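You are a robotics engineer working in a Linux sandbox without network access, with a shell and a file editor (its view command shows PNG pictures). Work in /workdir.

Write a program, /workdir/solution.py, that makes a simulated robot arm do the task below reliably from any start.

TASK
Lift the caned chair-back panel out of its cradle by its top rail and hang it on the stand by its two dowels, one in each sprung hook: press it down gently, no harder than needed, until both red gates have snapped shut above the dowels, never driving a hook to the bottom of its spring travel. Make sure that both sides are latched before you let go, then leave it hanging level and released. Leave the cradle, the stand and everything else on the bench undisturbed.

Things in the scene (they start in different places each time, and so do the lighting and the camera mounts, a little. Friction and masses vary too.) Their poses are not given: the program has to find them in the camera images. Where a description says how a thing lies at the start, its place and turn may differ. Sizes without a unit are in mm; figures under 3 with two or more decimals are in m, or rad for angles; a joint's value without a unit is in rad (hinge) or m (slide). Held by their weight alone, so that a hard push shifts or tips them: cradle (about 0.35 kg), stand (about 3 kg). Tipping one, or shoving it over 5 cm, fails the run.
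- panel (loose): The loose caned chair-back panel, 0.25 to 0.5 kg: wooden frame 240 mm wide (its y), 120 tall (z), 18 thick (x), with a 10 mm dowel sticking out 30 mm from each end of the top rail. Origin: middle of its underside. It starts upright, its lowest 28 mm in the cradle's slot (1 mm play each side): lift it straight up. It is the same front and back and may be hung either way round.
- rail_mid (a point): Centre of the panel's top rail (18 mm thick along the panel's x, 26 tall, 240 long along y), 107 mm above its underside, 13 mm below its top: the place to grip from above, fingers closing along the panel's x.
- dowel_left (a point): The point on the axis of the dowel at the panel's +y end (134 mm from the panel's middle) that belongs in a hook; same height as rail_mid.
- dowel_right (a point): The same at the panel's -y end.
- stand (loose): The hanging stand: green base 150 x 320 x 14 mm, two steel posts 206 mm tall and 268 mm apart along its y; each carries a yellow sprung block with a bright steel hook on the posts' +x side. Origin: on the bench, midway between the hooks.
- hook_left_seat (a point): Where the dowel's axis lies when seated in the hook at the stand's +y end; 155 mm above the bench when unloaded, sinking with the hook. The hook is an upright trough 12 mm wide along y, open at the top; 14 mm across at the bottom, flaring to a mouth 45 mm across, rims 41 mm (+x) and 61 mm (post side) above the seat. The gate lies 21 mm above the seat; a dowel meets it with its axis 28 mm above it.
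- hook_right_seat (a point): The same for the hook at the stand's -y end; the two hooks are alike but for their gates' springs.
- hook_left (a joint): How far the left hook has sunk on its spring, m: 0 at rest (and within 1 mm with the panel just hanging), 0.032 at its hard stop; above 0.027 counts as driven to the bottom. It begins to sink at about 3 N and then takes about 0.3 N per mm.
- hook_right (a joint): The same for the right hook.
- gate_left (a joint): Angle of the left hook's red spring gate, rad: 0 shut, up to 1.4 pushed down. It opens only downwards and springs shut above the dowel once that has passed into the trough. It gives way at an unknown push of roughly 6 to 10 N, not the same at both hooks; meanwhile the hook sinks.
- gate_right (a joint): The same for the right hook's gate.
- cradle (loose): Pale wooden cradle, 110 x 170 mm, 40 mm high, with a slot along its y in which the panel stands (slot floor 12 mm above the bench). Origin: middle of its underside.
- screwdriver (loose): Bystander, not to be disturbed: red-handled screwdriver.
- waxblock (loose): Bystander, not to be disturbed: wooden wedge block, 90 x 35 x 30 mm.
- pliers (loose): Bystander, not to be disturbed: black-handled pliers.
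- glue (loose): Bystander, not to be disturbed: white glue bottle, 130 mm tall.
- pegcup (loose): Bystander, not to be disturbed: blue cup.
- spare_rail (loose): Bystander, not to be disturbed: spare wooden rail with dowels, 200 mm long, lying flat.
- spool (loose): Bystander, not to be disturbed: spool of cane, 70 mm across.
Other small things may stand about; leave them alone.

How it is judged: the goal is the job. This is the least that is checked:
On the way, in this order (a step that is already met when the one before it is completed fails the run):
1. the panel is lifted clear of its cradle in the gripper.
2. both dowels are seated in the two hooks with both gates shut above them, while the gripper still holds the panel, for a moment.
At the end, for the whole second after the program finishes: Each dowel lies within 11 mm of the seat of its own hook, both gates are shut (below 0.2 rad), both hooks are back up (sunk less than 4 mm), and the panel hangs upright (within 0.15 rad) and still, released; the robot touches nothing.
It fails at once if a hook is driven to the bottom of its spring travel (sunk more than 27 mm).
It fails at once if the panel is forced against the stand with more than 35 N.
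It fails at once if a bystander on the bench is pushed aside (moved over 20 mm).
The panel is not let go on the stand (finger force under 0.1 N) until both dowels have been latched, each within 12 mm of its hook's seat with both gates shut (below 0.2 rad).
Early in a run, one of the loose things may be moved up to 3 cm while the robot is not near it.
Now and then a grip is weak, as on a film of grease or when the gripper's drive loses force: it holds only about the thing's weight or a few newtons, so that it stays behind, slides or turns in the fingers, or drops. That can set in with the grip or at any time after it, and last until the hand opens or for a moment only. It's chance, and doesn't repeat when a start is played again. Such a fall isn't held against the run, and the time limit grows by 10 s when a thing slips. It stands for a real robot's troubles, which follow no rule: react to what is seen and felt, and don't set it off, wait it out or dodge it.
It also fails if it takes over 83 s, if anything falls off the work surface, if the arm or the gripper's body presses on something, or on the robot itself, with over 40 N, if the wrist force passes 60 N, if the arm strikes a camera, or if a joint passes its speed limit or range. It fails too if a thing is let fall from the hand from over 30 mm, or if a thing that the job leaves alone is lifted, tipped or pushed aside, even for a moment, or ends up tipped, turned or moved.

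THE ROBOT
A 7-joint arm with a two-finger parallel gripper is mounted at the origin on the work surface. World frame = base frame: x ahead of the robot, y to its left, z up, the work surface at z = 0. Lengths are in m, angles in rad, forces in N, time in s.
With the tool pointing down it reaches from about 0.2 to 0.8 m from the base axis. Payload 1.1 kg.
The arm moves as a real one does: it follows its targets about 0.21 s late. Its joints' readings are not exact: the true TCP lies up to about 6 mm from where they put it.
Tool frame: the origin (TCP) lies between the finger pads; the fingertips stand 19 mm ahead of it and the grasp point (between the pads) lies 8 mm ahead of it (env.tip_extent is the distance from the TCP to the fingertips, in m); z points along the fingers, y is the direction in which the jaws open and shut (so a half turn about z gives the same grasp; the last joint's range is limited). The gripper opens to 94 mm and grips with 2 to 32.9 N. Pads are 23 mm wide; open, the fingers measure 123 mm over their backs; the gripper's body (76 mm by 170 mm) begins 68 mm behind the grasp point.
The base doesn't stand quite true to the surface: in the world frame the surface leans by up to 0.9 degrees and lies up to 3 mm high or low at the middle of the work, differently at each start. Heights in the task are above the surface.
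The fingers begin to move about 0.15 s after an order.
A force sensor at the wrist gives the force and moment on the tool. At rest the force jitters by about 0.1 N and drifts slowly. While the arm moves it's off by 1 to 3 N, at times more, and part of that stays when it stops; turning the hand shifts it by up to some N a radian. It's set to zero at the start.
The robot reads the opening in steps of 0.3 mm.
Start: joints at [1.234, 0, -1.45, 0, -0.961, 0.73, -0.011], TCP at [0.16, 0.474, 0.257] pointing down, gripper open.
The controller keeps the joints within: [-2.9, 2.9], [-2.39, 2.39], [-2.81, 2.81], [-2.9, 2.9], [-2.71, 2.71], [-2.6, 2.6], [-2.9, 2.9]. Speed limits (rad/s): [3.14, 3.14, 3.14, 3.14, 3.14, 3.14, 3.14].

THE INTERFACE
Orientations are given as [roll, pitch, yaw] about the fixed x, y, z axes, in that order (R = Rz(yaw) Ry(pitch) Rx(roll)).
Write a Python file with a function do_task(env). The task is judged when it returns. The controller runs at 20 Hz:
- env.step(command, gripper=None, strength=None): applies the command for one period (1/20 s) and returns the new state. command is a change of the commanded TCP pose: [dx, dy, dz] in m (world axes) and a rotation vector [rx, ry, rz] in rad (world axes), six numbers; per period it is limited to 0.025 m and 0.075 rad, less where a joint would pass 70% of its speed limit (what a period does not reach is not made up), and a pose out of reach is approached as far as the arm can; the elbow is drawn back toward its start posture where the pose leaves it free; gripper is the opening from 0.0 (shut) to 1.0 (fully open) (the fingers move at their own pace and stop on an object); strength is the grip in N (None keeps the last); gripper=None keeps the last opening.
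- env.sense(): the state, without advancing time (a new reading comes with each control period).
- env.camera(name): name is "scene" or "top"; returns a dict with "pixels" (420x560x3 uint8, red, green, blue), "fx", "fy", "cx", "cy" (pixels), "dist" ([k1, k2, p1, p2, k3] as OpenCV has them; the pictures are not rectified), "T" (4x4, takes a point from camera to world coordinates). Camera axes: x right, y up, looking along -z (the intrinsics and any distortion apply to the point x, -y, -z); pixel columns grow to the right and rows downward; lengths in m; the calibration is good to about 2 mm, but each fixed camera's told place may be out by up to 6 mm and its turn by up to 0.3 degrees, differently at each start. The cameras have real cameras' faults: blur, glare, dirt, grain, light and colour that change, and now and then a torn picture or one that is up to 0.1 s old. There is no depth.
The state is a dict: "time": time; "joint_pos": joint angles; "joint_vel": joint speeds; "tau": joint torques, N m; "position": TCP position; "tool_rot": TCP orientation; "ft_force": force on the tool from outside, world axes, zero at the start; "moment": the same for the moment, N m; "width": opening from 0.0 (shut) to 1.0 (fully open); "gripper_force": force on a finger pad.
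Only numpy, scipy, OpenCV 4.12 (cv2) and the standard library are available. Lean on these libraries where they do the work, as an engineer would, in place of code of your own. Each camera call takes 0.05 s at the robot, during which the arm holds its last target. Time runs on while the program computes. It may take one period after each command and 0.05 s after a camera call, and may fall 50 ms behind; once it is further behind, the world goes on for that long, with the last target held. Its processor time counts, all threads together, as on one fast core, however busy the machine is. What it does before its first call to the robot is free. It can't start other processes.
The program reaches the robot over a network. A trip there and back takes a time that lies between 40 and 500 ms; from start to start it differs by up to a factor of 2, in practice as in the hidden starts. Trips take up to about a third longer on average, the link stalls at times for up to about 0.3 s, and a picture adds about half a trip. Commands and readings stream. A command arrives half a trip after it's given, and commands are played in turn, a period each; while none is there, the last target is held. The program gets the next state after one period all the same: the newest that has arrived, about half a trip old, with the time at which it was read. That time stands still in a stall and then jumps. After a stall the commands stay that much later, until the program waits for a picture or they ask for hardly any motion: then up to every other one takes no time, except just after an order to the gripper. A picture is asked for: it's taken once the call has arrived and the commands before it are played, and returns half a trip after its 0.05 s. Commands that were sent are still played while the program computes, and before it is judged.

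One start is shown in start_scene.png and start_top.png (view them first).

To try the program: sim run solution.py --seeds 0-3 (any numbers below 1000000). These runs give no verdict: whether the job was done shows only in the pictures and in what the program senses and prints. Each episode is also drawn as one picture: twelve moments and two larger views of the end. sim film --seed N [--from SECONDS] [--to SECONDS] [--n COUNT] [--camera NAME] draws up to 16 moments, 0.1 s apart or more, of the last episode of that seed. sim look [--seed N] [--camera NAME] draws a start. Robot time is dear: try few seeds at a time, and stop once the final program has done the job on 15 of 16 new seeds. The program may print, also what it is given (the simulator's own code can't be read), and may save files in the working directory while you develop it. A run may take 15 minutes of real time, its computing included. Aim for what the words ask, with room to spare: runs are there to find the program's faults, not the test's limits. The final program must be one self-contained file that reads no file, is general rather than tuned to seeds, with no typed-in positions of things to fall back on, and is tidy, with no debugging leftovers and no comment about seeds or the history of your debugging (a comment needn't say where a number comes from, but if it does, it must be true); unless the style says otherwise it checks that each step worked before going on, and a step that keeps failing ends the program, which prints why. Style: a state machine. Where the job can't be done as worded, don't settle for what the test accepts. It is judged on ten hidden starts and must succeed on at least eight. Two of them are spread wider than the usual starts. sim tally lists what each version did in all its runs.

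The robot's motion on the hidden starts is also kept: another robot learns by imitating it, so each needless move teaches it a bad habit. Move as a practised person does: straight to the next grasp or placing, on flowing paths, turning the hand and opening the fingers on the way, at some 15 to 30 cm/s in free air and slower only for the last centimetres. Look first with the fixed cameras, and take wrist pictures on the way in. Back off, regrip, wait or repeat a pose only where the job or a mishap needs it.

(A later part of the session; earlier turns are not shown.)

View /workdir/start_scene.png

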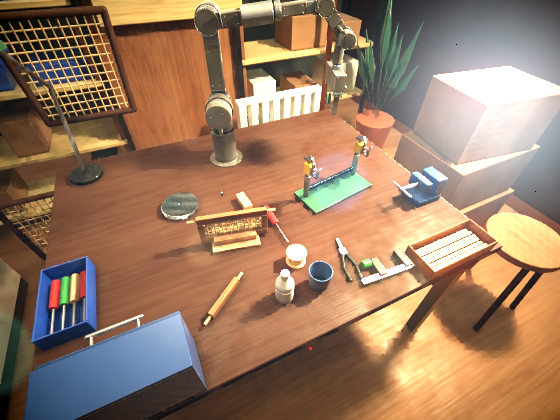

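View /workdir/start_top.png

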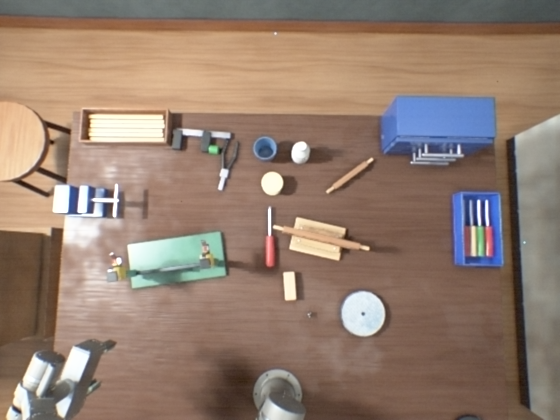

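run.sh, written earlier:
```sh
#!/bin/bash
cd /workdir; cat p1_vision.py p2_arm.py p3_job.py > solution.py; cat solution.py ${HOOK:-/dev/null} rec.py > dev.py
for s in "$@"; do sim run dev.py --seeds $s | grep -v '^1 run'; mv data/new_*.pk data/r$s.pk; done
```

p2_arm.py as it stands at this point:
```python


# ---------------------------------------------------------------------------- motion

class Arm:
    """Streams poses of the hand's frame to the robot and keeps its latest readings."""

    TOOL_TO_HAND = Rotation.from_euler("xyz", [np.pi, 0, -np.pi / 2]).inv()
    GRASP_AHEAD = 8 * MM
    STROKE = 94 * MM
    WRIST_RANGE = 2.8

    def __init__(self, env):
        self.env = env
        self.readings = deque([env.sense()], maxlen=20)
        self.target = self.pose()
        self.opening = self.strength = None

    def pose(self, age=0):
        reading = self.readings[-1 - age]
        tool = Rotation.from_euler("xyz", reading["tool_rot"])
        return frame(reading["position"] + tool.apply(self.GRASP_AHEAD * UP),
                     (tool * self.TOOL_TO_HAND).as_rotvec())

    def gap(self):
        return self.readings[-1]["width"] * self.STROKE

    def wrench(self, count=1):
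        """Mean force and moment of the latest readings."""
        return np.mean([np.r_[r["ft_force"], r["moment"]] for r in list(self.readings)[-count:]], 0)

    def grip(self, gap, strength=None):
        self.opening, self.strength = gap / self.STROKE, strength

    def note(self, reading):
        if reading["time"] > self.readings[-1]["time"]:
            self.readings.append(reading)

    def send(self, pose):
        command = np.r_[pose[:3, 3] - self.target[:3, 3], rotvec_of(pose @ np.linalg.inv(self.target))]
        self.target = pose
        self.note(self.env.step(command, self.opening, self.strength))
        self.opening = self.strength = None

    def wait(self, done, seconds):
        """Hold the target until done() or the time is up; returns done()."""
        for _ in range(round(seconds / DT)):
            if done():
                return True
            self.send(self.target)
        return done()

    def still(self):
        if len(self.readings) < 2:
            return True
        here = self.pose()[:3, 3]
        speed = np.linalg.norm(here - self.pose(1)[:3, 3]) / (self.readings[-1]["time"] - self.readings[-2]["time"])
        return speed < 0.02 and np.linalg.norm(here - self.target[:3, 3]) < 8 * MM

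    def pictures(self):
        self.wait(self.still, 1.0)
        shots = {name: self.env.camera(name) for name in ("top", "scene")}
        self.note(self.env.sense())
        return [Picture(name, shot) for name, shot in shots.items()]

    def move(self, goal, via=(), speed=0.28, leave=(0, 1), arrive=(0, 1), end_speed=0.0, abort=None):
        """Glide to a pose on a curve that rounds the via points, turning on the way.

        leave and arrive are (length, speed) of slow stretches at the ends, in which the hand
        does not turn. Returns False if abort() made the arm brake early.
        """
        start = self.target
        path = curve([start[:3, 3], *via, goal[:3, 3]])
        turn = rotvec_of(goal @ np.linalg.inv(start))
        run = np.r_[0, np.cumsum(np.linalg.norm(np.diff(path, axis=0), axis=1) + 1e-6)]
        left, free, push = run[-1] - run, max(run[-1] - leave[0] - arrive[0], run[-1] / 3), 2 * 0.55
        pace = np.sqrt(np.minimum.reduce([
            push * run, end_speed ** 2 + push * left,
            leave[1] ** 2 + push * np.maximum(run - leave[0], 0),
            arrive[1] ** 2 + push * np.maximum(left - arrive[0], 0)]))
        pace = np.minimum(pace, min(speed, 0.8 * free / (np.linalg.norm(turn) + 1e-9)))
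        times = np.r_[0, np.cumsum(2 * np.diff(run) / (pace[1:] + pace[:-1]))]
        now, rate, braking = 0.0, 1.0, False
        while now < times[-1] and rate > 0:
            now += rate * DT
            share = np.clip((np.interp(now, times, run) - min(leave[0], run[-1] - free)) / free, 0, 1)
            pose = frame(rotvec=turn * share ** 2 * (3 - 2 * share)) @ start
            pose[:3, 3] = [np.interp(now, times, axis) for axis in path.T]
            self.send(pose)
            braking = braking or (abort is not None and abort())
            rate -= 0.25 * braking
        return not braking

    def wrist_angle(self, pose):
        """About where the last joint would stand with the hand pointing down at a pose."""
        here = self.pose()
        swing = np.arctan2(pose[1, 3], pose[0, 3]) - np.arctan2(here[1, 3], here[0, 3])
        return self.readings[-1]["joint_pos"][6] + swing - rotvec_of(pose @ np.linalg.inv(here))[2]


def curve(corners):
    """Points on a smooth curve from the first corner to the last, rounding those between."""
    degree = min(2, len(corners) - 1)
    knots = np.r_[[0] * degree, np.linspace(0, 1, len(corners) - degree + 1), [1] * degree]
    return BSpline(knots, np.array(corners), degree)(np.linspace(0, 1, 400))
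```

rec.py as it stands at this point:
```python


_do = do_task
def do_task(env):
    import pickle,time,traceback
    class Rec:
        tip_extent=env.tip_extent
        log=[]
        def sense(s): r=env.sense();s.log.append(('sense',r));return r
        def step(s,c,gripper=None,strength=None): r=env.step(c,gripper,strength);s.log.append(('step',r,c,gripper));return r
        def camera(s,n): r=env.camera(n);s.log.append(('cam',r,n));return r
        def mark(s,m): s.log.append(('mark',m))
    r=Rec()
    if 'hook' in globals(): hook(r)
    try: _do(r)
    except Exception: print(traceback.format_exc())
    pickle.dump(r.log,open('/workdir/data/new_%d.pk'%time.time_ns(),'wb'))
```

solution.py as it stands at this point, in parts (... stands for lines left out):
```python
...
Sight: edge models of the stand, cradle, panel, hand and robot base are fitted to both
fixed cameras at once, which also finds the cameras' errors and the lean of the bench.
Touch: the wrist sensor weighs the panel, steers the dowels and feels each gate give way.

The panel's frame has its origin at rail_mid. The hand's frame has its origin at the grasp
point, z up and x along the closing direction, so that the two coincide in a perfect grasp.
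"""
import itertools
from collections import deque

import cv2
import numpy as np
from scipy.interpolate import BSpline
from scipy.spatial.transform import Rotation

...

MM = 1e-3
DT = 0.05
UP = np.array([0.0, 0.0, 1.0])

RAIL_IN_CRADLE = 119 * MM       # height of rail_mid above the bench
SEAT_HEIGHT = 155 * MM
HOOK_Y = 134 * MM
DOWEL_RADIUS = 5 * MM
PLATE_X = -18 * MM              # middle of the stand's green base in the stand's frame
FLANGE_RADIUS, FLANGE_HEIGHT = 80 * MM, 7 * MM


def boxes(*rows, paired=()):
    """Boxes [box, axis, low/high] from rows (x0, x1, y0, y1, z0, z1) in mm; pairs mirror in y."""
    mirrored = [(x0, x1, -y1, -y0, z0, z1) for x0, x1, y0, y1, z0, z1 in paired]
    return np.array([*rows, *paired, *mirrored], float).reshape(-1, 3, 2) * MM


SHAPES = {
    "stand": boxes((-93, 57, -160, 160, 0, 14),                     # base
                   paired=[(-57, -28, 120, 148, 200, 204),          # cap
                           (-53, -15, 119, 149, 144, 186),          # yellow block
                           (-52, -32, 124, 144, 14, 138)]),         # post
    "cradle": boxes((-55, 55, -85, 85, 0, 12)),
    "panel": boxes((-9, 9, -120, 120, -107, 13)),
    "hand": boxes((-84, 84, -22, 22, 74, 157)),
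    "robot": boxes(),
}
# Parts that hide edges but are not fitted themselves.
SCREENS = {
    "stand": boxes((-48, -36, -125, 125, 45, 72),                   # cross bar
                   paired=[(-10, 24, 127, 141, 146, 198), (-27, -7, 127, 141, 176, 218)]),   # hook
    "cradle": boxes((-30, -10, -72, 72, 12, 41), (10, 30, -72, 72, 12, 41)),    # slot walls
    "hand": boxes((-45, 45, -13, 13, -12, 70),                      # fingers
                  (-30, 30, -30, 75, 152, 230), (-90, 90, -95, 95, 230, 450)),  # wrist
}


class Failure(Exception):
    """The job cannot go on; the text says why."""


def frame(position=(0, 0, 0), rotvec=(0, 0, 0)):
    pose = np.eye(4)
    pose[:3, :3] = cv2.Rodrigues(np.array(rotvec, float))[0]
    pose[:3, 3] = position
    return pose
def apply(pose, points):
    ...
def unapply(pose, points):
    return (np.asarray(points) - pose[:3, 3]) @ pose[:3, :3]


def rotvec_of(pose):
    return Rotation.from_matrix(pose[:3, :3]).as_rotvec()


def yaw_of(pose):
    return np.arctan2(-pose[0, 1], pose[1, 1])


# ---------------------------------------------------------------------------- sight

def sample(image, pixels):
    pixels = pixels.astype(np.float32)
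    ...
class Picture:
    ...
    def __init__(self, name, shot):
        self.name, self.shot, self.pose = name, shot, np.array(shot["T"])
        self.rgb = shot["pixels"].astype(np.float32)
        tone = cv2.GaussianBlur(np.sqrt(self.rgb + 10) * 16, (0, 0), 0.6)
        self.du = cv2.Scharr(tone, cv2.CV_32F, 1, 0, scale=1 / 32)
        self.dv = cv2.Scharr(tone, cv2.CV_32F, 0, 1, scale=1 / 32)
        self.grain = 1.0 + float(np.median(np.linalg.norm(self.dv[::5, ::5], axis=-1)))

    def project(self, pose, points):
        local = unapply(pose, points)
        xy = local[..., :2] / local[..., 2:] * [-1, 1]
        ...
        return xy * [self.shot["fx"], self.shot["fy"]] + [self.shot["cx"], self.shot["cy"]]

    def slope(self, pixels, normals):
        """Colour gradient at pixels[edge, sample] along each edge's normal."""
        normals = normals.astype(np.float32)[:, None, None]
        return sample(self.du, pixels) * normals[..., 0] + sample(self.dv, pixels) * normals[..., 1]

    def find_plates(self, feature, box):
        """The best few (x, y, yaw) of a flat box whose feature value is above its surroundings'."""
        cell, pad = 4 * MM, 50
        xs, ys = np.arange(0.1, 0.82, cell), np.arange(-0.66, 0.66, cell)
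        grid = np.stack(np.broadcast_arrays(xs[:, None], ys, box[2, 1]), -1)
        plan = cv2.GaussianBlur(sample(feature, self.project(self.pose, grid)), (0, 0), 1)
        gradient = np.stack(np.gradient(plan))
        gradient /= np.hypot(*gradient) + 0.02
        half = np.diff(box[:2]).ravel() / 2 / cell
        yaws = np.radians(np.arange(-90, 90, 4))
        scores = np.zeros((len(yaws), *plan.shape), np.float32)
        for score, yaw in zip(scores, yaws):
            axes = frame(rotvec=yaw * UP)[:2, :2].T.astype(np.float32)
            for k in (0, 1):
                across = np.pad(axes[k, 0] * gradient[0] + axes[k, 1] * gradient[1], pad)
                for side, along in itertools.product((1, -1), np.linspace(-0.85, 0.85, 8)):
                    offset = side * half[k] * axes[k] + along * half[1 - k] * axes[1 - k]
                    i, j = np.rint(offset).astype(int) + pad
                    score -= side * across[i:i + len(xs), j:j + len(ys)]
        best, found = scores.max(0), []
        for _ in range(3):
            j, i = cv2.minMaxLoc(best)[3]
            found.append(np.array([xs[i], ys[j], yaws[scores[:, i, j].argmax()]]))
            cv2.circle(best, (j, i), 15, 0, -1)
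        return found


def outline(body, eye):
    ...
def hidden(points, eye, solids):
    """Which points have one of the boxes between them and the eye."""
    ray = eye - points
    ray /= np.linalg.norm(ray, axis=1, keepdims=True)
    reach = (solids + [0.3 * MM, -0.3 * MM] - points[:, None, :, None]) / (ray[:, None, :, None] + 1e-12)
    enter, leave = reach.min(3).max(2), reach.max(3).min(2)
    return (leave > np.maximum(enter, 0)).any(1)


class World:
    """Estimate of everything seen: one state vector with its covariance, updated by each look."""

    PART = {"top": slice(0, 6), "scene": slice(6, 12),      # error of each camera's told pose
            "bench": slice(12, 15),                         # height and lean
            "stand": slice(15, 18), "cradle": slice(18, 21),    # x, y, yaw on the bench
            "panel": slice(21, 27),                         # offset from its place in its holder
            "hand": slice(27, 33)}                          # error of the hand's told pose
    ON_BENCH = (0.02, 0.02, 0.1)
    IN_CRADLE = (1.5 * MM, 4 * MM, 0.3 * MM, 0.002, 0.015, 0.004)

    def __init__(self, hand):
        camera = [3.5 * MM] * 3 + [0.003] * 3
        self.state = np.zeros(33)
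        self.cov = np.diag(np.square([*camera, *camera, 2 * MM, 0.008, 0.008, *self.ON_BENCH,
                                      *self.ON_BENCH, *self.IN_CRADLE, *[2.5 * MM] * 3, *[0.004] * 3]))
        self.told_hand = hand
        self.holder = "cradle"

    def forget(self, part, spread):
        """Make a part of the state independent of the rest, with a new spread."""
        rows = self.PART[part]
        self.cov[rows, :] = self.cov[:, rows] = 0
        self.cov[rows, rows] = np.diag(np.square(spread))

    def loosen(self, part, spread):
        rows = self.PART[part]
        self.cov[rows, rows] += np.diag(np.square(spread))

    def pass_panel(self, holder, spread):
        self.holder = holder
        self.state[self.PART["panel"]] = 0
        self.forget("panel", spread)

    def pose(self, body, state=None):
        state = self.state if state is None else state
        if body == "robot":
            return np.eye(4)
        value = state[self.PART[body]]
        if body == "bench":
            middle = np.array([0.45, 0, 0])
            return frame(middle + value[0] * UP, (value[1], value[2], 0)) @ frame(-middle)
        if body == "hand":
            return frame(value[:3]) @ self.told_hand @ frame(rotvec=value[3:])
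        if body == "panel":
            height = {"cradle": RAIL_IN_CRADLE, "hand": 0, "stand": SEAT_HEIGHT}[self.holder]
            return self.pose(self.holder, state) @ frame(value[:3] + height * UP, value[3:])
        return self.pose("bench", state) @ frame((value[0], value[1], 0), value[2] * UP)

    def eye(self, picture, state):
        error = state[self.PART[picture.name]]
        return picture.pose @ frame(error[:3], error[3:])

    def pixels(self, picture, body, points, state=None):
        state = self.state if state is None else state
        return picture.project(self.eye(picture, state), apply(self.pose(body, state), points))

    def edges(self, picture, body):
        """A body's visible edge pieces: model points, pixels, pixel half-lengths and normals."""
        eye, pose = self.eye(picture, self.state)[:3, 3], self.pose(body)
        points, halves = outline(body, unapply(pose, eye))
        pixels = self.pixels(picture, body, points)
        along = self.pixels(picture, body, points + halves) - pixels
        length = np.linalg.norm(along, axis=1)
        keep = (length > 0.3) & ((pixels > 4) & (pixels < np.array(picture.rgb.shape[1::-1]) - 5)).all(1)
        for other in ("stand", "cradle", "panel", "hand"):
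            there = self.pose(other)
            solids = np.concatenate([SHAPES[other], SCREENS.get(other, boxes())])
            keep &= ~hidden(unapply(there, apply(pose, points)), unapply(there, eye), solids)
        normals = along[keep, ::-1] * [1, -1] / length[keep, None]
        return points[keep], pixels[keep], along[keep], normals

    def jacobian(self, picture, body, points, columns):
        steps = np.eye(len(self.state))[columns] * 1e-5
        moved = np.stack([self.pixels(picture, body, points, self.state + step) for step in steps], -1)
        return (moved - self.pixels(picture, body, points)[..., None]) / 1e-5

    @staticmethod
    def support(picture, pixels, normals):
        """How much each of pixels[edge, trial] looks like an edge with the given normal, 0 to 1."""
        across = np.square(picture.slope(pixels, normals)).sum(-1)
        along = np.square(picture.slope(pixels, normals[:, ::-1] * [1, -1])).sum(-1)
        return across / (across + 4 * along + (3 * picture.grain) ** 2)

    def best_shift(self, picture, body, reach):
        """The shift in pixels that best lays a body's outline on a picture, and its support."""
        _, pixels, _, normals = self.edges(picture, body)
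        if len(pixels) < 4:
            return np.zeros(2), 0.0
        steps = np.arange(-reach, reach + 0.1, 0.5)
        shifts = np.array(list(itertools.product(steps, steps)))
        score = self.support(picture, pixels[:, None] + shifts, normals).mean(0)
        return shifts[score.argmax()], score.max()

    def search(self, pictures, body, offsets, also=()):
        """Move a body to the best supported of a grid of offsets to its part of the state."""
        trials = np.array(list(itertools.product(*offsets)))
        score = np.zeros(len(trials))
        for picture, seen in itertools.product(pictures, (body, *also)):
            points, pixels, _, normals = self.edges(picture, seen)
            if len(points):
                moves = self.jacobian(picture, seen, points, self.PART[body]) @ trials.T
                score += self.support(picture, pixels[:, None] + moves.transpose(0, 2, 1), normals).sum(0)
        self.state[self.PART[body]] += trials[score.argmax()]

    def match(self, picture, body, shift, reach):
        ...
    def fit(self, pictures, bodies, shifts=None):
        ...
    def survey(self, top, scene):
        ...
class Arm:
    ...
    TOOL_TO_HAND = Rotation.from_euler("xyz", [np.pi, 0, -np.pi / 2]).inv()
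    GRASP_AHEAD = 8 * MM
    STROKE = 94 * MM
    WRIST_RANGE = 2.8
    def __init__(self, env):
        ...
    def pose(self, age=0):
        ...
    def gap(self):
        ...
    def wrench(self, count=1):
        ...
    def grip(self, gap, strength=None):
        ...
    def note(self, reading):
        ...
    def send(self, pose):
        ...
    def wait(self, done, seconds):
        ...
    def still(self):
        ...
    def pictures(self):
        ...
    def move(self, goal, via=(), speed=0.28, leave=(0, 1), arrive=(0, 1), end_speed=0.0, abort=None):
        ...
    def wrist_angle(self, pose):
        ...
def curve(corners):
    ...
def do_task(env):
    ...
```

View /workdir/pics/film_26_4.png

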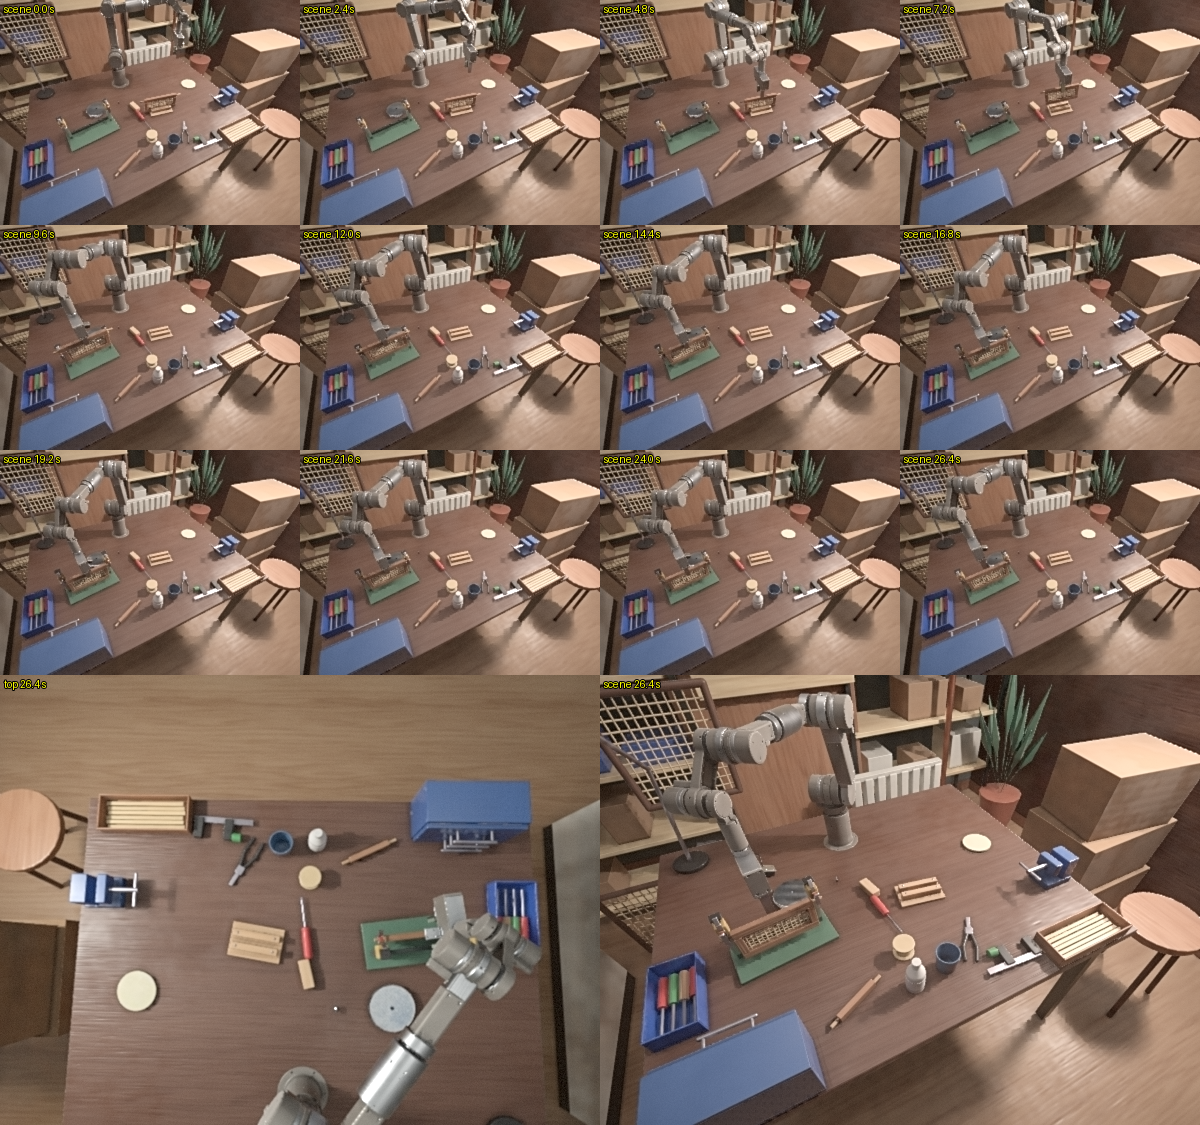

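```bash
cd /workdir; python3 - <<'E'
s=open('p1_vision.py').read()
def rep(a,b):
    global s
    assert s.count(a)==1,a
    s=s.replace(a,b)
rep("PLATE_X = -18","PLATE_X = -20")
rep("(-93, 57, -160","(-95, 55, -160");rep("(-57, -28, 120","(-59, -30, 120");rep("(-53, -15, 119","(-55, -17, 119");rep("(-52, -32, 124","(-54, -34, 124")
rep("(-48, -36, -125","(-50, -38, -125");rep("(-10, 24, 127","(-12, 22, 127");rep("(-27, -7, 127","(-29, -9, 127")
rep("HOOK_Y = 134 * MM\n","""HOOK_Y = 134 * MM
ON_GATE = 28 * MM               # height above its seat of a dowel lying on a shut gate
HOOK_PRELOAD, HOOK_RATE = 3.0, 0.3 / MM
RAIL_THICKNESS = 18 * MM
""")
rep("""axis=-1)))

    def project""","""axis=-1)))
        self.tensor = cv2.merge([cv2.transform(product, np.ones((1, 3)))
                                 for product in (self.du ** 2, 2 * self.du * self.dv, self.dv ** 2)])

    def project""")
a=s.index("    @staticmethod\n    def support");b=s.index("    def best_shift")
s=s[:a]+s[b:]
rep("    def find_plates",'''    def support(self, pixels, normals):
        """How much each of pixels[edge, trial] looks like an edge with the given normal, 0 to 1."""
        uu, uv, vv = cv2.split(sample(self.tensor, pixels))
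        u, v = normals.astype(np.float32).T[..., None]
        across = uu * (u * u) + uv * (u * v) + vv * (v * v)
        return across / (across + 4 * (uu + vv - across) + (3 * self.grain) ** 2)

    def find_plates''')
rep("self.support(picture, pixels[:, None] + shifts","picture.support(pixels[:, None] + shifts")
rep("""                moves = self.jacobian(picture, seen, points, self.PART[body]) @ trials.T
                score += self.support(picture, pixels[:, None] + moves.transpose(0, 2, 1), normals).sum(0)
        self.state[self.PART[body]] += trials[score.argmax()]
""","""                slopes = self.jacobian(picture, seen, points, self.PART[body])
                moved = cv2.merge([np.float32(pixels[:, [k]] + slopes[:, k] @ trials.T) for k in (0, 1)])
                score += picture.support(moved, normals).sum(0)
        best = trials[score.argmax()]
        self.state[self.PART[body]] += best
        return best

    def follow(self, pictures, body, also=()):
        \"\"\"Find the stand or the cradle again, in case it has been moved a few centimetres.\"\"\"
        wide, near = np.arange(-36, 37, 4) * MM, np.arange(-3, 4, 1.5) * MM
        moved = (self.search(pictures, body, (wide, wide, np.linspace(-0.15, 0.15, 11)), also)
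                 + self.search(pictures, body, (near, near, np.linspace(-0.03, 0.03, 7)), also))
        unsure = min(1, 0.04 + np.abs(moved / self.ON_BENCH).max())
        self.loosen(body, np.multiply(self.ON_BENCH, unsure))

    def follow_panel(self, pictures, holder, low, high, tilt):
        \"\"\"Find the panel in a holder, between two heights from its place and up to a tilt.\"\"\"
        self.pass_panel(holder)
        for heights, tilts in ((np.arange(low, high, 2 * MM), np.arange(-tilt, tilt + 0.01, 0.02)),
                               (np.linspace(-2 * MM, 2 * MM, 5), np.linspace(-0.02, 0.02, 5))):
            self.search(pictures, "panel", ([0], np.linspace(-9 * MM, 9 * MM, 7), heights, tilts, [0], [0]))
""")
rep("""    IN_CRADLE = (1.5 * MM, 4 * MM, 0.3 * MM, 0.002, 0.015, 0.004)
""","""    PLAY = {"cradle": (1.5 * MM, 4 * MM, 0.3 * MM, 0.002, 0.015, 0.004),    # of the panel in each holder
            "hand": (0.5 * MM, 4 * MM, 4 * MM, 0.03, 0.01, 0.004),
            "stand": (2 * MM, 4 * MM, 4 * MM, 0.03, 0.03, 0.008)}
""")
rep("*self.IN_CRADLE",'*self.PLAY["cradle"]')
a=s.index("    def forget");b=s.index("    def loosen")
s=s[:a]+s[b:]
rep("""    def pass_panel(self, holder, spread):
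        self.holder = holder
        self.state[self.PART["panel"]] = 0
        self.forget("panel", spread)
""","""    def pass_panel(self, holder):
        \"\"\"Start afresh with the panel at its proper place in a holder.\"\"\"
        self.holder, rows = holder, self.PART["panel"]
        self.state[rows] = self.cov[rows, :] = self.cov[:, rows] = 0
        self.loosen("panel", self.PLAY[holder])
""")
rep("import itertools","import copy\nimport itertools");rep("import deque","import Counter, deque")
open('p1_vision.py','w').write(s)

s=open('p2_arm.py').read()
a=s.index("    def move(");b=s.index("    def wrist_angle")
s=s[:a]+'''    def follow(self, path, speed=0.28, slow_speed=0.06, end_speed=0.0, abort=None):
        """Glide along a path. Returns False if abort() made the arm brake early."""
        run, boost = path.run, 2 * self.ACCELERATION
        pace = np.sqrt(np.minimum.reduce([boost * run, end_speed ** 2 + boost * (path.length - run),
                                          slow_speed ** 2 + boost * np.maximum(run - path.slow_start, 0)]))
        turning = (path.length - path.slow_start) / (np.linalg.norm(path.turn) + 1e-9)
        pace = np.minimum(pace, min(speed, self.TURN_RATE * turning))
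        times = np.r_[0, np.cumsum(2 * np.diff(run) / (pace[1:] + pace[:-1]))]
        now, rate, braking = 0.0, 1.0, False
        while now < times[-1] and rate > 0:
            now += rate * DT
            self.send(path.pose(np.interp(now, times, run)))
            braking = braking or (abort is not None and abort())
            if braking:
                rate -= self.BRAKING * DT / max(np.interp(now, times, pace), MM)
        return not braking

    def move(self, goal, via=(), **how):
        return self.follow(Path(self.target, goal, via), **how)

'''+s[b:s.index("\n\ndef curve")]
rep("    WRIST_RANGE = 2.8\n","    WRIST_RANGE = 2.75\n    ACCELERATION, BRAKING, TURN_RATE = 0.55, 1.4, 0.8\n")
rep("class Arm:",'''class Path:
    """A smooth curve between two poses that rounds the via points. The hand turns after slow_start."""

    def __init__(self, start, goal, via=(), slow_start=0.0):
        corners = np.array([start[:3, 3], *via, goal[:3, 3]])
        degree = min(2, len(corners) - 1)
        knots = np.r_[[0] * degree, np.linspace(0, 1, len(corners) - degree + 1), [1] * degree]
        self.points = BSpline(knots, corners, degree)(np.linspace(0, 1, 400))
        self.run = np.r_[0, np.cumsum(np.linalg.norm(np.diff(self.points, axis=0), axis=1) + 1e-7)]
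        self.start, self.slow_start, self.length = start, slow_start, self.run[-1]
        self.turn = rotvec_of(goal @ np.linalg.inv(start))

    def pose(self, run):
        share = np.clip((run - self.slow_start) / (self.length - self.slow_start), 0, 1)
        pose = frame(rotvec=self.turn * share ** 2 * (3 - 2 * share)) @ self.start
        pose[:3, 3] = [np.interp(run, self.run, axis) for axis in self.points.T]
        return pose

    def clearance(self, carried, stand):
        """Least distance between points carried in the hand's frame and the stand's posts and hooks."""
        swept = np.concatenate([apply(self.pose(run), carried) for run in np.linspace(0, self.length, 30)])
        swept = unapply(stand, swept)[:, None]
        return np.linalg.norm(swept - np.clip(swept, POSTS[..., 0], POSTS[..., 1]), axis=-1).min()


def clear_path(paths, carried, stand, margin):
    """The shortest path that passes the stand by the margin, or else the one with the most room."""
    rooms = {}
    for path in sorted(paths, key=lambda path: path.length):
        rooms[path] = path.clearance(carried, stand)
        if rooms[path] >= margin:
            return path
    if max(rooms.values()) < 8 * MM:
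        raise Failure("there is no clear path past the stand")
    return next(path for path, room in rooms.items() if room > 0.9 * max(rooms.values()))


class Arm:''')
open('p2_arm.py','w').write(s)
s=open('p1_vision.py').read()
rep("\n\nclass Failure",'''# For path planning: the room that the posts and hooks take, and points on what moves past them.
POSTS = boxes(paired=[(-60, 22, 118, 150, 0, 218)])
HAND_POINTS = np.array([*itertools.product((-50, 0, 50), (-13, 13), (-12,)),
                        *itertools.product((-85, 0, 85), (-38, 38), (68,))]) * MM
PANEL_POINTS = np.array([*itertools.product((0,), range(-120, 121, 30), (-107,)),
                         (0, -150, -5), (0, 150, -5)]) * MM


class Failure''')
open('p1_vision.py','w').write(s)
E
cat > p3_job.py <<'E'


# ---------------------------------------------------------------------------- the job

class Job:
    """The state machine. Each state is a method that returns the next state, or None when done."""

    GRIP_FORCE = 32.0
    OPEN_GAP, RELEASE_GAP = 60 * MM, 42 * MM
    ABOVE_RAIL = 48 * MM
    HOVER = np.array([62, 0, 108]) * MM     # rail_mid from the seats, in front of and above the hooks
    MOUTH = np.array([1.5, 0, 38]) * MM     # just above the gates, a little away from their hinges
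    PRESS_SPEED = 18 * MM
    HOOK_LOAD_LIMIT = 10.3                  # N on one hook, which sinks it 24 mm
    SENSOR_HEIGHT = 183 * MM                # of the wrist sensor above the grasp point
    GOOD_FIT = 0.5
    TRIES = 4

    def __init__(self, env):
        self.arm = Arm(env)
        self.world = None
        self.setbacks = Counter()
        self.empty_wrench = None    # wrist reading with the hand empty
        self.free_wrench = None     # wrist reading with the panel held clear of everything
        self.weight = 3.7           # N, the middle of the panel's range until it has been weighed
        self.seated = None          # told pose of the hand that puts the dowels on the unloaded seats
        self.ride = ON_GATE         # mean height of the dowels above their seats when a press begins

    def run(self):
        state = self.survey
        while state is not None:
            state = state()

    def retry(self, state, why):
        self.setbacks[why] += 1
        if self.setbacks[why] > self.TRIES:
            raise Failure(f"{why}, {self.setbacks[why]} times")
        print(f"{self.arm.readings[-1]['time']:.1f} s: {why}; next: {state.__name__}")
        return state

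    # ---- helpers

    def look(self):
        """New pictures, and a copy of the estimate to try them on."""
        pictures = self.arm.pictures()
        self.world.told_hand = self.arm.pose()
        return pictures, copy.deepcopy(self.world)

    def accept(self, world, shares, *bodies):
        """Keep an estimate if enough of the bodies' edges were matched."""
        good = all(shares[body] > self.GOOD_FIT for body in bodies)
        if good:
            self.world = world
        return good

    def rail_pose(self):
        """Told pose of the hand on the rail, the way round that keeps the last joint in range."""
        world, arm = self.world, self.arm
        panel, stand = world.pose("panel"), world.pose("stand")
        panel[:3, 3] -= world.state[world.PART["hand"]][:3]
        if world.holder == "cradle":
            panel[:3, :3] = world.pose("cradle")[:3, :3]

        def effort(grasp):
            hang = min(both_ways(stand), key=lambda pose: angle_between(pose, grasp))
            beyond = max(abs(arm.wrist_angle(pose)) for pose in (grasp, hang)) - arm.WRIST_RANGE
            return max(beyond, 0), angle_between(grasp, arm.target)

        return min(both_ways(panel), key=effort)

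    def at_stand(self, offset):
        """The hand's pose with rail_mid at an offset from the seats, along the stand's axes."""
        return frame(self.world.pose("stand")[:3, :3] @ offset) @ self.seated

    def from_seats(self, hand):
        return (hand[:3, 3] - self.seated[:3, 3]) @ self.world.pose("stand")[:3, :3]

    def contact(self):
        """The stand's force on the panel in its own axes, and the load and sink of its hooks (+y, -y)."""
        force, moment = (self.arm.wrench(2) - self.free_wrench).reshape(2, 3) @ self.world.pose("stand")[:3, :3]
        uneven = (moment[0] - self.SENSOR_HEIGHT * force[1]) / HOOK_Y
        loads = np.array([force[2] + uneven, force[2] - uneven]) / 2
        return force, loads, np.maximum(loads - HOOK_PRELOAD, 0) / HOOK_RATE

    def dowels(self):
        """Each dowel's seen offset from the unloaded seat of its hook (+y, -y)."""
        ends = np.array([[0, HOOK_Y, 0], [0, -HOOK_Y, 0]])
        seen = unapply(self.world.pose("stand"), apply(self.world.pose("panel"), ends))
        return seen[np.argsort(-seen[:, 1])] - ends - SEAT_HEIGHT * UP

    def hand_empty(self):
        return self.arm.gap() < RAIL_THICKNESS - 5 * MM

    def grip_firm(self):
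        return (abs(self.arm.gap() - RAIL_THICKNESS) < 3 * MM
                and self.arm.readings[-1]["gripper_force"] > 0.6 * self.GRIP_FORCE)

    # ---- states

    def survey(self):
        """Find the stand, the cradle and the panel before moving."""
        world = World(self.arm.pose())
        if self.accept(world, world.survey(*self.arm.pictures()), "stand", "cradle", "panel"):
            return self.reach
        return self.retry(self.survey, "the stand and the panel were not both found")

    def reach(self):
        """Bring the open hand to just above the rail."""
        start, goal = self.arm.target, frame(self.ABOVE_RAIL * UP) @ self.rail_pose()
        a, b = start[:3, 3], goal[:3, 3]
        bow = 0.12 * np.linalg.norm((b - a)[:2])
        paths = [Path(start, goal, [a + 0.3 * (b - a) + (bow / 2 + early) * UP,
                                    a + 0.95 * (b - a) + (bow + late) * UP])
                 for early, late in itertools.product((0, 0.03, 0.06), (0, 0.04, 0.08, 0.12))]
        path = clear_path(paths, HAND_POINTS, self.world.pose("stand"), 45 * MM)
        self.arm.grip(self.OPEN_GAP)
        self.arm.follow(path)
        return self.sight_panel

    def sight_panel(self):
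        """See where the panel is now, in its cradle or after a slip on the hooks, and where the hand is."""
        pictures, seen = self.look()
        seen.pass_panel("cradle")
        seen.follow(pictures, "stand")
        seen.follow(pictures, "cradle", ["panel"])
        for holder, high, tilt in (("cradle", MM, 0), ("stand", ON_GATE + 8 * MM, 0.12)):
            world = copy.deepcopy(seen)
            world.follow_panel(pictures, holder, 0, high, tilt)
            if self.accept(world, world.fit(pictures, ("stand", "cradle", "panel", "hand")), holder, "panel"):
                away = (self.rail_pose() - self.arm.target)[:2, 3]
                return self.grasp if np.linalg.norm(away) < 45 * MM else self.reach
        return self.retry(self.sight_panel, "the panel is seen neither upright in its cradle nor on the hooks")

    def grasp(self):
        """Lower the fingers round the rail and close them."""
        arm, goal = self.arm, self.rail_pose()
        self.empty_wrench = arm.wrench(2)
        above = np.r_[goal[:2, 3], arm.target[2, 3] - 5 * MM]
        if not arm.move(goal, [above, (above + goal[:3, 3]) / 2], speed=0.12,
                        abort=lambda: (arm.wrench() - self.empty_wrench)[2] > 6):
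            return self.retry(self.reach, "the fingers met something on the way down")
        arm.wait(lambda: arm.pose()[2, 3] - goal[2, 3] < 10 * MM, 1.0)
        arm.grip(0, self.GRIP_FORCE)
        if not arm.wait(self.grip_firm, 1.2):
            return self.retry(self.reopen, "the grip on the rail is not firm")
        if self.world.holder == "cradle":
            return self.carry
        self.free_wrench = self.empty_wrench - np.r_[self.weight * UP, 0, 0, 0]
        self.seated = frame(-self.world.pose("stand")[:3, :3] @ self.dowels().mean(0)) @ goal
        return self.check_latch

    def reopen(self):
        """Open the hand after a poor or lost grip."""
        self.arm.grip(self.OPEN_GAP)
        if self.arm.wait(lambda: self.arm.gap() > self.OPEN_GAP - 10 * MM, 1.5):
            return self.sight_panel
        return self.retry(self.reopen, "the fingers did not open")

    def carry(self):
        """Lift the panel straight out of the slot and swing it to the front of the hooks."""
        arm, start, stand = self.arm, self.arm.target, self.world.pose("stand")
        self.seated = min(both_ways(stand @ frame(SEAT_HEIGHT * UP)), key=lambda pose: (
            abs(arm.wrist_angle(pose)) > arm.WRIST_RANGE + 0.1, angle_between(pose, start)))
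        goal = self.at_stand(self.HOVER)
        outward = np.r_[start[:2, 3], 0] / np.linalg.norm(start[:2, 3])
        foot = start[:3, 3] + 2.5 * MM * outward    # the arm draws in a little as it takes up the load
        rise = [foot + height * start[:3, 2] for height in (4 * MM, 20 * MM, 110 * MM)]
        paths = []
        for ahead, over in itertools.product(np.arange(0, 0.17, 0.04), (0, 0.06, 0.12)):
            a, b = np.r_[foot[:2], goal[2, 3]], goal[:3, 3]
            swing = [a + 0.15 * (b - a) + ahead * stand[:3, 0] + over * UP,
                     a + 0.75 * (b - a) + ahead * stand[:3, 0] / 2 + over * UP]
            paths.append(Path(start, goal, [*rise[:2], rise[2] + over * UP, *swing], slow_start=35 * MM))
        path = clear_path(paths, PANEL_POINTS, stand, 36 * MM)

        def weak_over_slot():
            return not self.grip_firm() and arm.target[2, 3] - start[2, 3] < 60 * MM

        if arm.follow(path, abort=lambda: self.hand_empty() or weak_over_slot()):
            self.world.loosen("hand", [2 * MM] * 3 + [0.003] * 3)
            return self.aim
        if not self.hand_empty():
            arm.move(start, speed=0.06, abort=lambda: (arm.wrench() - self.empty_wrench)[2] > 6)
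            arm.wait(arm.still, 1.0)
        return self.retry(self.reopen, "the grip gave way")

    def aim(self):
        """Weigh the panel, and see how it sits in the hand and where the hooks are."""
        pictures, world = self.look()
        if self.hand_empty():
            return self.retry(self.reopen, "the grip gave way")
        self.free_wrench = self.arm.wrench(2)
        self.weight = (self.empty_wrench - self.free_wrench)[2]
        world.follow_panel(pictures, "hand", -24 * MM, 7 * MM, 0.3)
        world.follow(pictures, "stand")
        if not self.accept(world, world.fit(pictures, ("stand", "panel", "hand")), "stand", "panel"):
            return self.retry(self.aim, "the held panel and the stand were not both seen")
        panel = world.pose("panel")
        hung = min(both_ways(world.pose("stand") @ frame(SEAT_HEIGHT * UP)),
                   key=lambda pose: angle_between(pose, panel))
        self.seated = hung @ np.linalg.inv(panel) @ world.told_hand
        return self.enter

    def enter(self):
        """Bring the dowels over the front rims and down into the hooks' mouths."""
        over = [self.at_stand([self.MOUTH[0], 0, self.HOVER[2] - 10 * MM])[:3, 3]]
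        self.ride = ON_GATE
        if self.arm.move(self.at_stand(self.MOUTH), over, speed=0.13, end_speed=self.PRESS_SPEED,
                         abort=lambda: self.hand_empty() or np.linalg.norm(self.contact()[0]) > 6):
            return self.press
        if self.hand_empty():
            return self.retry(self.reopen, "the grip gave way")
        self.arm.move(self.at_stand(self.HOVER), [np.r_[self.arm.pose()[:2, 3], over[0][2]]], speed=0.13)
        return self.retry(self.aim, "the panel touched the stand on the way in")

    def press(self):
        """Press until both hooks have sprung up round the dowels, slower as a hook nears its limit.

        The dowels' height plus the hooks' sink is how high the dowels ride above the seats:
        ON_GATE with both on their gates, half that with one through, and nothing with both.
        """
        arm = self.arm
        command, line = self.from_seats(arm.target), self.MOUTH[:2].copy()
        errors, error, peak, through, stalled = [], 0.0, 0.0, 0, 0.0
        for _ in range(round(10 / DT)):
            force, loads, sinks = self.contact()
            place = self.from_seats(arm.pose())
            if self.hand_empty() and place[2] > ON_GATE + 5 * MM:
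                return self.retry(self.reopen, "the grip gave way")
            ride, peak = place[2] + sinks.mean(), max(peak, force[2])
            if 2 * HOOK_PRELOAD < force[2] and peak < 10 and abs(ride - self.ride) < 6 * MM:
                errors.append(ride - self.ride)     # no gate yields yet, so this is the height's error
                error = np.median(errors)
            through = through + 1 if ride - error < 4.5 * MM else 0
            speed = np.interp(loads.max(), (7.0, 9.3, self.HOOK_LOAD_LIMIT, self.HOOK_LOAD_LIMIT + 0.5),
                              (self.PRESS_SPEED, 5 * MM, 0, -10 * MM))
            stalled += DT * (speed < 2 * MM)
            if through >= 3 or stalled > 2:
                break
            give = 1.2 * MM * DT * (force[:2] - np.clip(force[:2], -2, 2))      # yield to the hooks' walls
            line += give
            command += np.r_[give + 0.8 * DT * (line - place[:2]) * (peak > 4), -speed * DT]
            arm.send(self.at_stand(command))
        arm.move(self.at_stand(np.r_[line, max(ride, error) - 1.5 * MM]), speed=0.04)
        return self.check_latch

    def check_latch(self):
        """With the hooks back up and the rail still held, see that both dowels are under their gates."""
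        pictures, world = self.look()
        world.follow_panel(pictures, "stand", -8 * MM, ON_GATE + 8 * MM, 0.14)
        world.loosen("stand", (MM, MM, 0.004))
        if not self.accept(world, world.fit(pictures, ("stand", "panel")), "stand", "panel"):
            return self.retry(self.check_latch, "the panel was not seen on the stand")
        heights = self.dowels()[:, 2]
        unlatched = heights + self.contact()[2] > 11 * MM
        if not unlatched.any():
            return self.release
        self.seated = self.at_stand((self.from_seats(world.told_hand)[2] - heights.mean()) * UP)
        self.ride = ON_GATE * unlatched.mean()
        return self.retry(self.press, "a dowel is still above its gate")

    def release(self):
        """Let go and lift the fingers clear."""
        arm = self.arm
        arm.grip(self.RELEASE_GAP)
        if not arm.wait(lambda: arm.gap() > RAIL_THICKNESS + 8 * MM, 1.5):
            return self.retry(self.release, "the fingers did not open")
        rail = self.world.pose("panel")
        arm.move(frame((rail[2, 3] + 70 * MM - arm.target[2, 3]) * UP) @ arm.target, speed=0.2)
        return self.confirm

    def confirm(self):
        """See that the panel hangs in both seats."""
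        pictures, world = self.look()
        world.follow_panel(pictures, "stand", -8 * MM, ON_GATE + 8 * MM, 0.14)
        if not (self.accept(world, world.fit(pictures, ("stand", "panel")), "panel")
                and np.linalg.norm(self.dowels(), axis=1).max() < 11 * MM):
            return self.retry(self.confirm, "the released panel was not seen in both seats")
        print("Done: the panel hangs latched in both hooks.")
        return None


def do_task(env):
    try:
        Job(env).run()
    except Failure as failure:
        print(f"Stopped: {failure}.")
E
python3 - <<'E'
s=open('/workdir/p1_vision.py').read()
s=s.replace('''def yaw_of(pose):
    return np.arctan2(-pose[0, 1], pose[1, 1])
''','''def angle_between(pose, other):
    return np.linalg.norm(rotvec_of(pose @ np.linalg.inv(other)))


def both_ways(pose):
    return pose, pose @ frame(rotvec=np.pi * UP)
''')
open('/workdir/p1_vision.py','w').write(s)
s=open('/workdir/p2_arm.py').read()
s=s.replace('''        shots = {name: self.env.camera(name) for name in ("top", "scene")}
        self.note(self.env.sense())
        return [Picture(name, shot) for name, shot in shots.items()]
''','''        pictures = []
        for name in ("top", "scene"):
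            pictures.append(Picture(name, self.env.camera(name)))
            self.note(self.env.sense())
        return pictures
''')
open('/workdir/p2_arm.py','w').write(s)
E
cat > rec.py <<'E'


def do_task(env):
    import pickle,time,traceback
    np.set_printoptions(precision=1,suppress=True,linewidth=200)
    class Rec:
        log=[]
        def sense(s): r=env.sense();s.log.append(('sense',r));return r
        def step(s,c,gripper=None,strength=None):
            if 'tamper' in globals(): gripper,strength=tamper(job,cur[0],gripper,strength)
            r=env.step(c,gripper,strength);s.log.append(('step',r,c,gripper))
            if cur[0]=='press':
                f,l,k=job.contact();tr.append(np.r_[job.from_seats(job.arm.pose())*1e3,f,l])
            return r
        def camera(s,n): r=env.camera(n);s.log.append(('cam',r,n));return r
    r=Rec();job=Job(r);cur=[''];tr=[];acc=job.accept;notes=[]
    def accept(w,sh,*b):
        notes.append(' '.join('%s %.2f'%(k[:2],v) for k,v in sh.items()));r.log.append(('world',cur[0],copy.deepcopy(w.__dict__)));return acc(w,sh,*b)
    job.accept=accept
    try:
        st=job.survey
        while st:
            cur[0]=n=st.__name__;old=job.world and job.world.state.copy()
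            if n=='press': r.log.append(('mark',('S',job.world.pose('stand'),np.linalg.inv(job.world.pose('stand')@frame(.155*UP))@job.seated)))
            if n=='release' and 'tug' in globals(): tug(job)
            st=st();x=''
            if n in('sight_panel','aim','check_latch'):x='moved %s panel %s hand %s'%((job.world.state-old)[15:21]*1e3,job.world.state[21:27]*1e3,job.world.state[27:30]*1e3)
            if n=='aim':x+=' W %.1f'%job.weight
            if n in('check_latch','confirm'):x='dowels %s loads %s'%(job.dowels().ravel()*1e3,job.contact()[1])
            if n=='press' and tr:T=np.array(tr);x='minz %.1f F %s..%s loads %s'%(T[:,2].min(),T[:,3:5].min(0),T[:,3:6].max(0),T[:,6:].max(0));tr.clear()
            if x or notes:print(' %.1f'%job.arm.readings[-1]['time'],n,'|'.join(notes),x)
            notes.clear();r.log.append(('state',n,job.arm.readings[-1]['time']))
    except Failure as f: print('Stopped',f)
    except Exception: print(traceback.format_exc())
    pickle.dump(r.log,open('/workdir/data/new_%d.pk'%time.time_ns(),'wb'))
E
cat > h_tug.py <<'E'

def tug(job):
    a=job.arm;t0=a.target
    for i in range(80):
        f,l,_=job.contact();z=job.from_seats(a.pose())[2]
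        if (f[2]<-5 and z>.009) or z>.024:break
        a.send(frame(.0005*UP)@a.target)
    a.wait(lambda:False,.4);print('   TUG z %.1f'%(job.from_seats(a.pose())[2]*1e3),job.contact()[:2])
    a.move(t0,speed=.04);a.wait(lambda:False,.5)
E
HOOK=h_tug.py bash run.sh 0 1 3 5
```

```text
seed 0: ran (22.62 s, 0.62 s of it while the program computed)
  peaks (forces smoothed over 0.04 s; joint_speed as a share of its limit): {'wrist_N': 28.33, 'joint_speed': 0.26}
  printed:
     0.5 survey st 0.62 cr 0.87 pa 0.89 ro 1.00 
     4.8 sight_panel st 0.61 cr 0.75 pa 0.82 ha 0.74 moved [  3.3 -17.1   1.1  -0.1   0.4  -8. ] panel [-0.3 -0.3 -1.9  0.3 -1.1  0.3] hand [-0.3 -1.2  0.2]
     10.4 aim st 0.51 pa 0.62 ha 0.52 moved [ 0.6  0.  -4.8 -0.1 -0.1 -0.7] panel [ 0.1 -4.5 -0.  -6.8 -0.5  1.4] hand [-0.6 -1.3  1.1] W 3.9
     14.9 press  minz -10.0 F [-2.1 -0.8]..[ 1.8  1.  12.1] loads [6.8 6.8]
     15.6 check_latch st 0.65 pa 0.76 dowels [-0.3  2.6 -9.1 -0.1  2.7 -4.2] loads [5.6 3.7]
       TUG z 16.3 (array([  0.3,   1.2, -21.2]), array([ -9. , -12.2]))
    Done: the panel hangs latched in both hooks.
     21.2 confirm st 0.59 pa 0.63 dowels [ 0.1  6.3 -1.3  0.7  6.3 -2.2] loads [2. 2.]
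seed 0 drawn, picture: /workdir/pics/film_27_0.png
seed 1: ran (21.84 s, 0.62 s of it while the program computed)
  peaks (forces smoothed over 0.04 s; joint_speed as a share of its limit): {'wrist_N': 28.01, 'joint_speed': 0.44}
  printed:
     0.4 survey st 0.79 cr 0.80 pa 0.72 ro 1.00 
     3.2 sight_panel st 0.59 cr 0.72 pa 0.74 ha 0.64 moved [ 0.3 -2.1 -1.9  0.9 -0.1 -1.2] panel [ 0.8 -1.2  2.   0.2 -2.2 -0.2] hand [-2.7 -0.2  3.2]
     9.3 aim st 0.65 pa 0.92 ha 0.72 moved [23.2 -8.4  6.1 -0.   0.2  0.1] panel [ 0.   4.4 -7.7  4.5 12.1  0.2] hand [-3.   0.1  5.8] W 4.4
     13.8 press  minz -11.3 F [-2.8 -1.1]..[ 2.2  1.6 13.3] loads [7.8 7.1]
     14.7 check_latch st 0.73 pa 0.92 dowels [ 1.1  0.1 -2.6  0.8  0.1  0.2] loads [3.9 2. ]
       TUG z 16.5 (array([ -0.2,  -1.8, -21.8]), array([ -9.9, -11.9]))
    Done: the panel hangs latched in both hooks.
     20.4 confirm st 0.78 pa 0.92 dowels [ 2.  -0.7  0.5  1.7 -0.7  0.5] loads [2.5 1.8]
seed 1 drawn, picture: /workdir/pics/film_28_1.png
seed 3: ran (21.01 s, 0.57 s of it while the program computed)
  peaks (forces smoothed over 0.04 s; joint_speed as a share of its limit): {'wrist_N': 26.85, 'joint_speed': 0.33}
  printed:
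     0.3 survey st 0.83 cr 0.71 pa 0.83 ro 1.00 
     3.4 sight_panel st 0.81 cr 0.74 pa 0.78 ha 0.61 moved [20.9 -8.6  1.8  0.1 -0.   0.6] panel [  0.3   1.2   0.9 -19.7  -5.7   0.4] hand [-1.9  0.1  2.7]
     9.0 aim st 0.81 pa 0.82 ha 0.65 moved [ 0.3  0.3 -0.1 -0.   0.2  0.4] panel [ 0.   1.4 -2.2 21.3  7.6 -1.7] hand [-2.7  1.1  3.6] W 3.6
     13.8 press  minz -11.6 F [-1.7 -1.1]..[ 2.1  1.8 14.3] loads [8.6 7.4]
     14.5 check_latch st 0.84 pa 0.89 dowels [ 0.9  1.7 -1.4  0.7  1.8  2.1] loads [ 4.  -0.1]
       TUG z 17.4 (array([  0.2,  -2.2, -20.6]), array([ -8.9, -11.7]))
    Done: the panel hangs latched in both hooks.
     19.6 confirm st 0.84 pa 0.88 dowels [2.5 0.  0.6 1.9 0.  0.5] loads [2.3 1.5]
seed 3 drawn, picture: /workdir/pics/film_29_3.png
seed 5: ran (21.42 s, 0.54 s of it while the program computed)
  peaks (forces smoothed over 0.04 s; joint_speed as a share of its limit): {'wrist_N': 28.42, 'joint_speed': 0.26}
  printed:
     0.5 survey st 0.64 cr 0.86 pa 0.78 ro 0.98 
     3.7 sight_panel st 0.71 cr 0.70 pa 0.81 ha 0.65 moved [ 0.5  0.3 -0.4  1.2 -0.2 -6.8] panel [ 0.2  1.3  1.  -0.1  8.8 -0.2] hand [-1.9 -1.5  1.1]
     9.6 aim st 0.58 pa 0.63 ha 0.50 moved [-25.3  12.1   2.    0.3  -0.1  -0.2] panel [-0.   4.7 -0.5 -2.3  7.1  0.8] hand [-4.1 -2.4 -0.1] W 4.0
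     13.9 press  minz -6.4 F [-2.3 -0.5]..[ 2.5  1.3 12.3] loads [5.9 6.7]
     14.4 check_latch st 0.72 pa 0.86 dowels [-0.4 -1.7 -8.3  0.1 -1.7 -1.7] loads [4.7 3.8]
       TUG z 17.7 (array([  0.6,   0.7, -20.7]), array([ -8.4, -12.2]))
    Done: the panel hangs latched in both hooks.
     20.0 confirm st 0.68 pa 0.76 dowels [1.9 0.6 0.8 1.3 0.6 2.3] loads [2.1 2. ]
seed 5 drawn, picture: /workdir/pics/film_30_5.png
```

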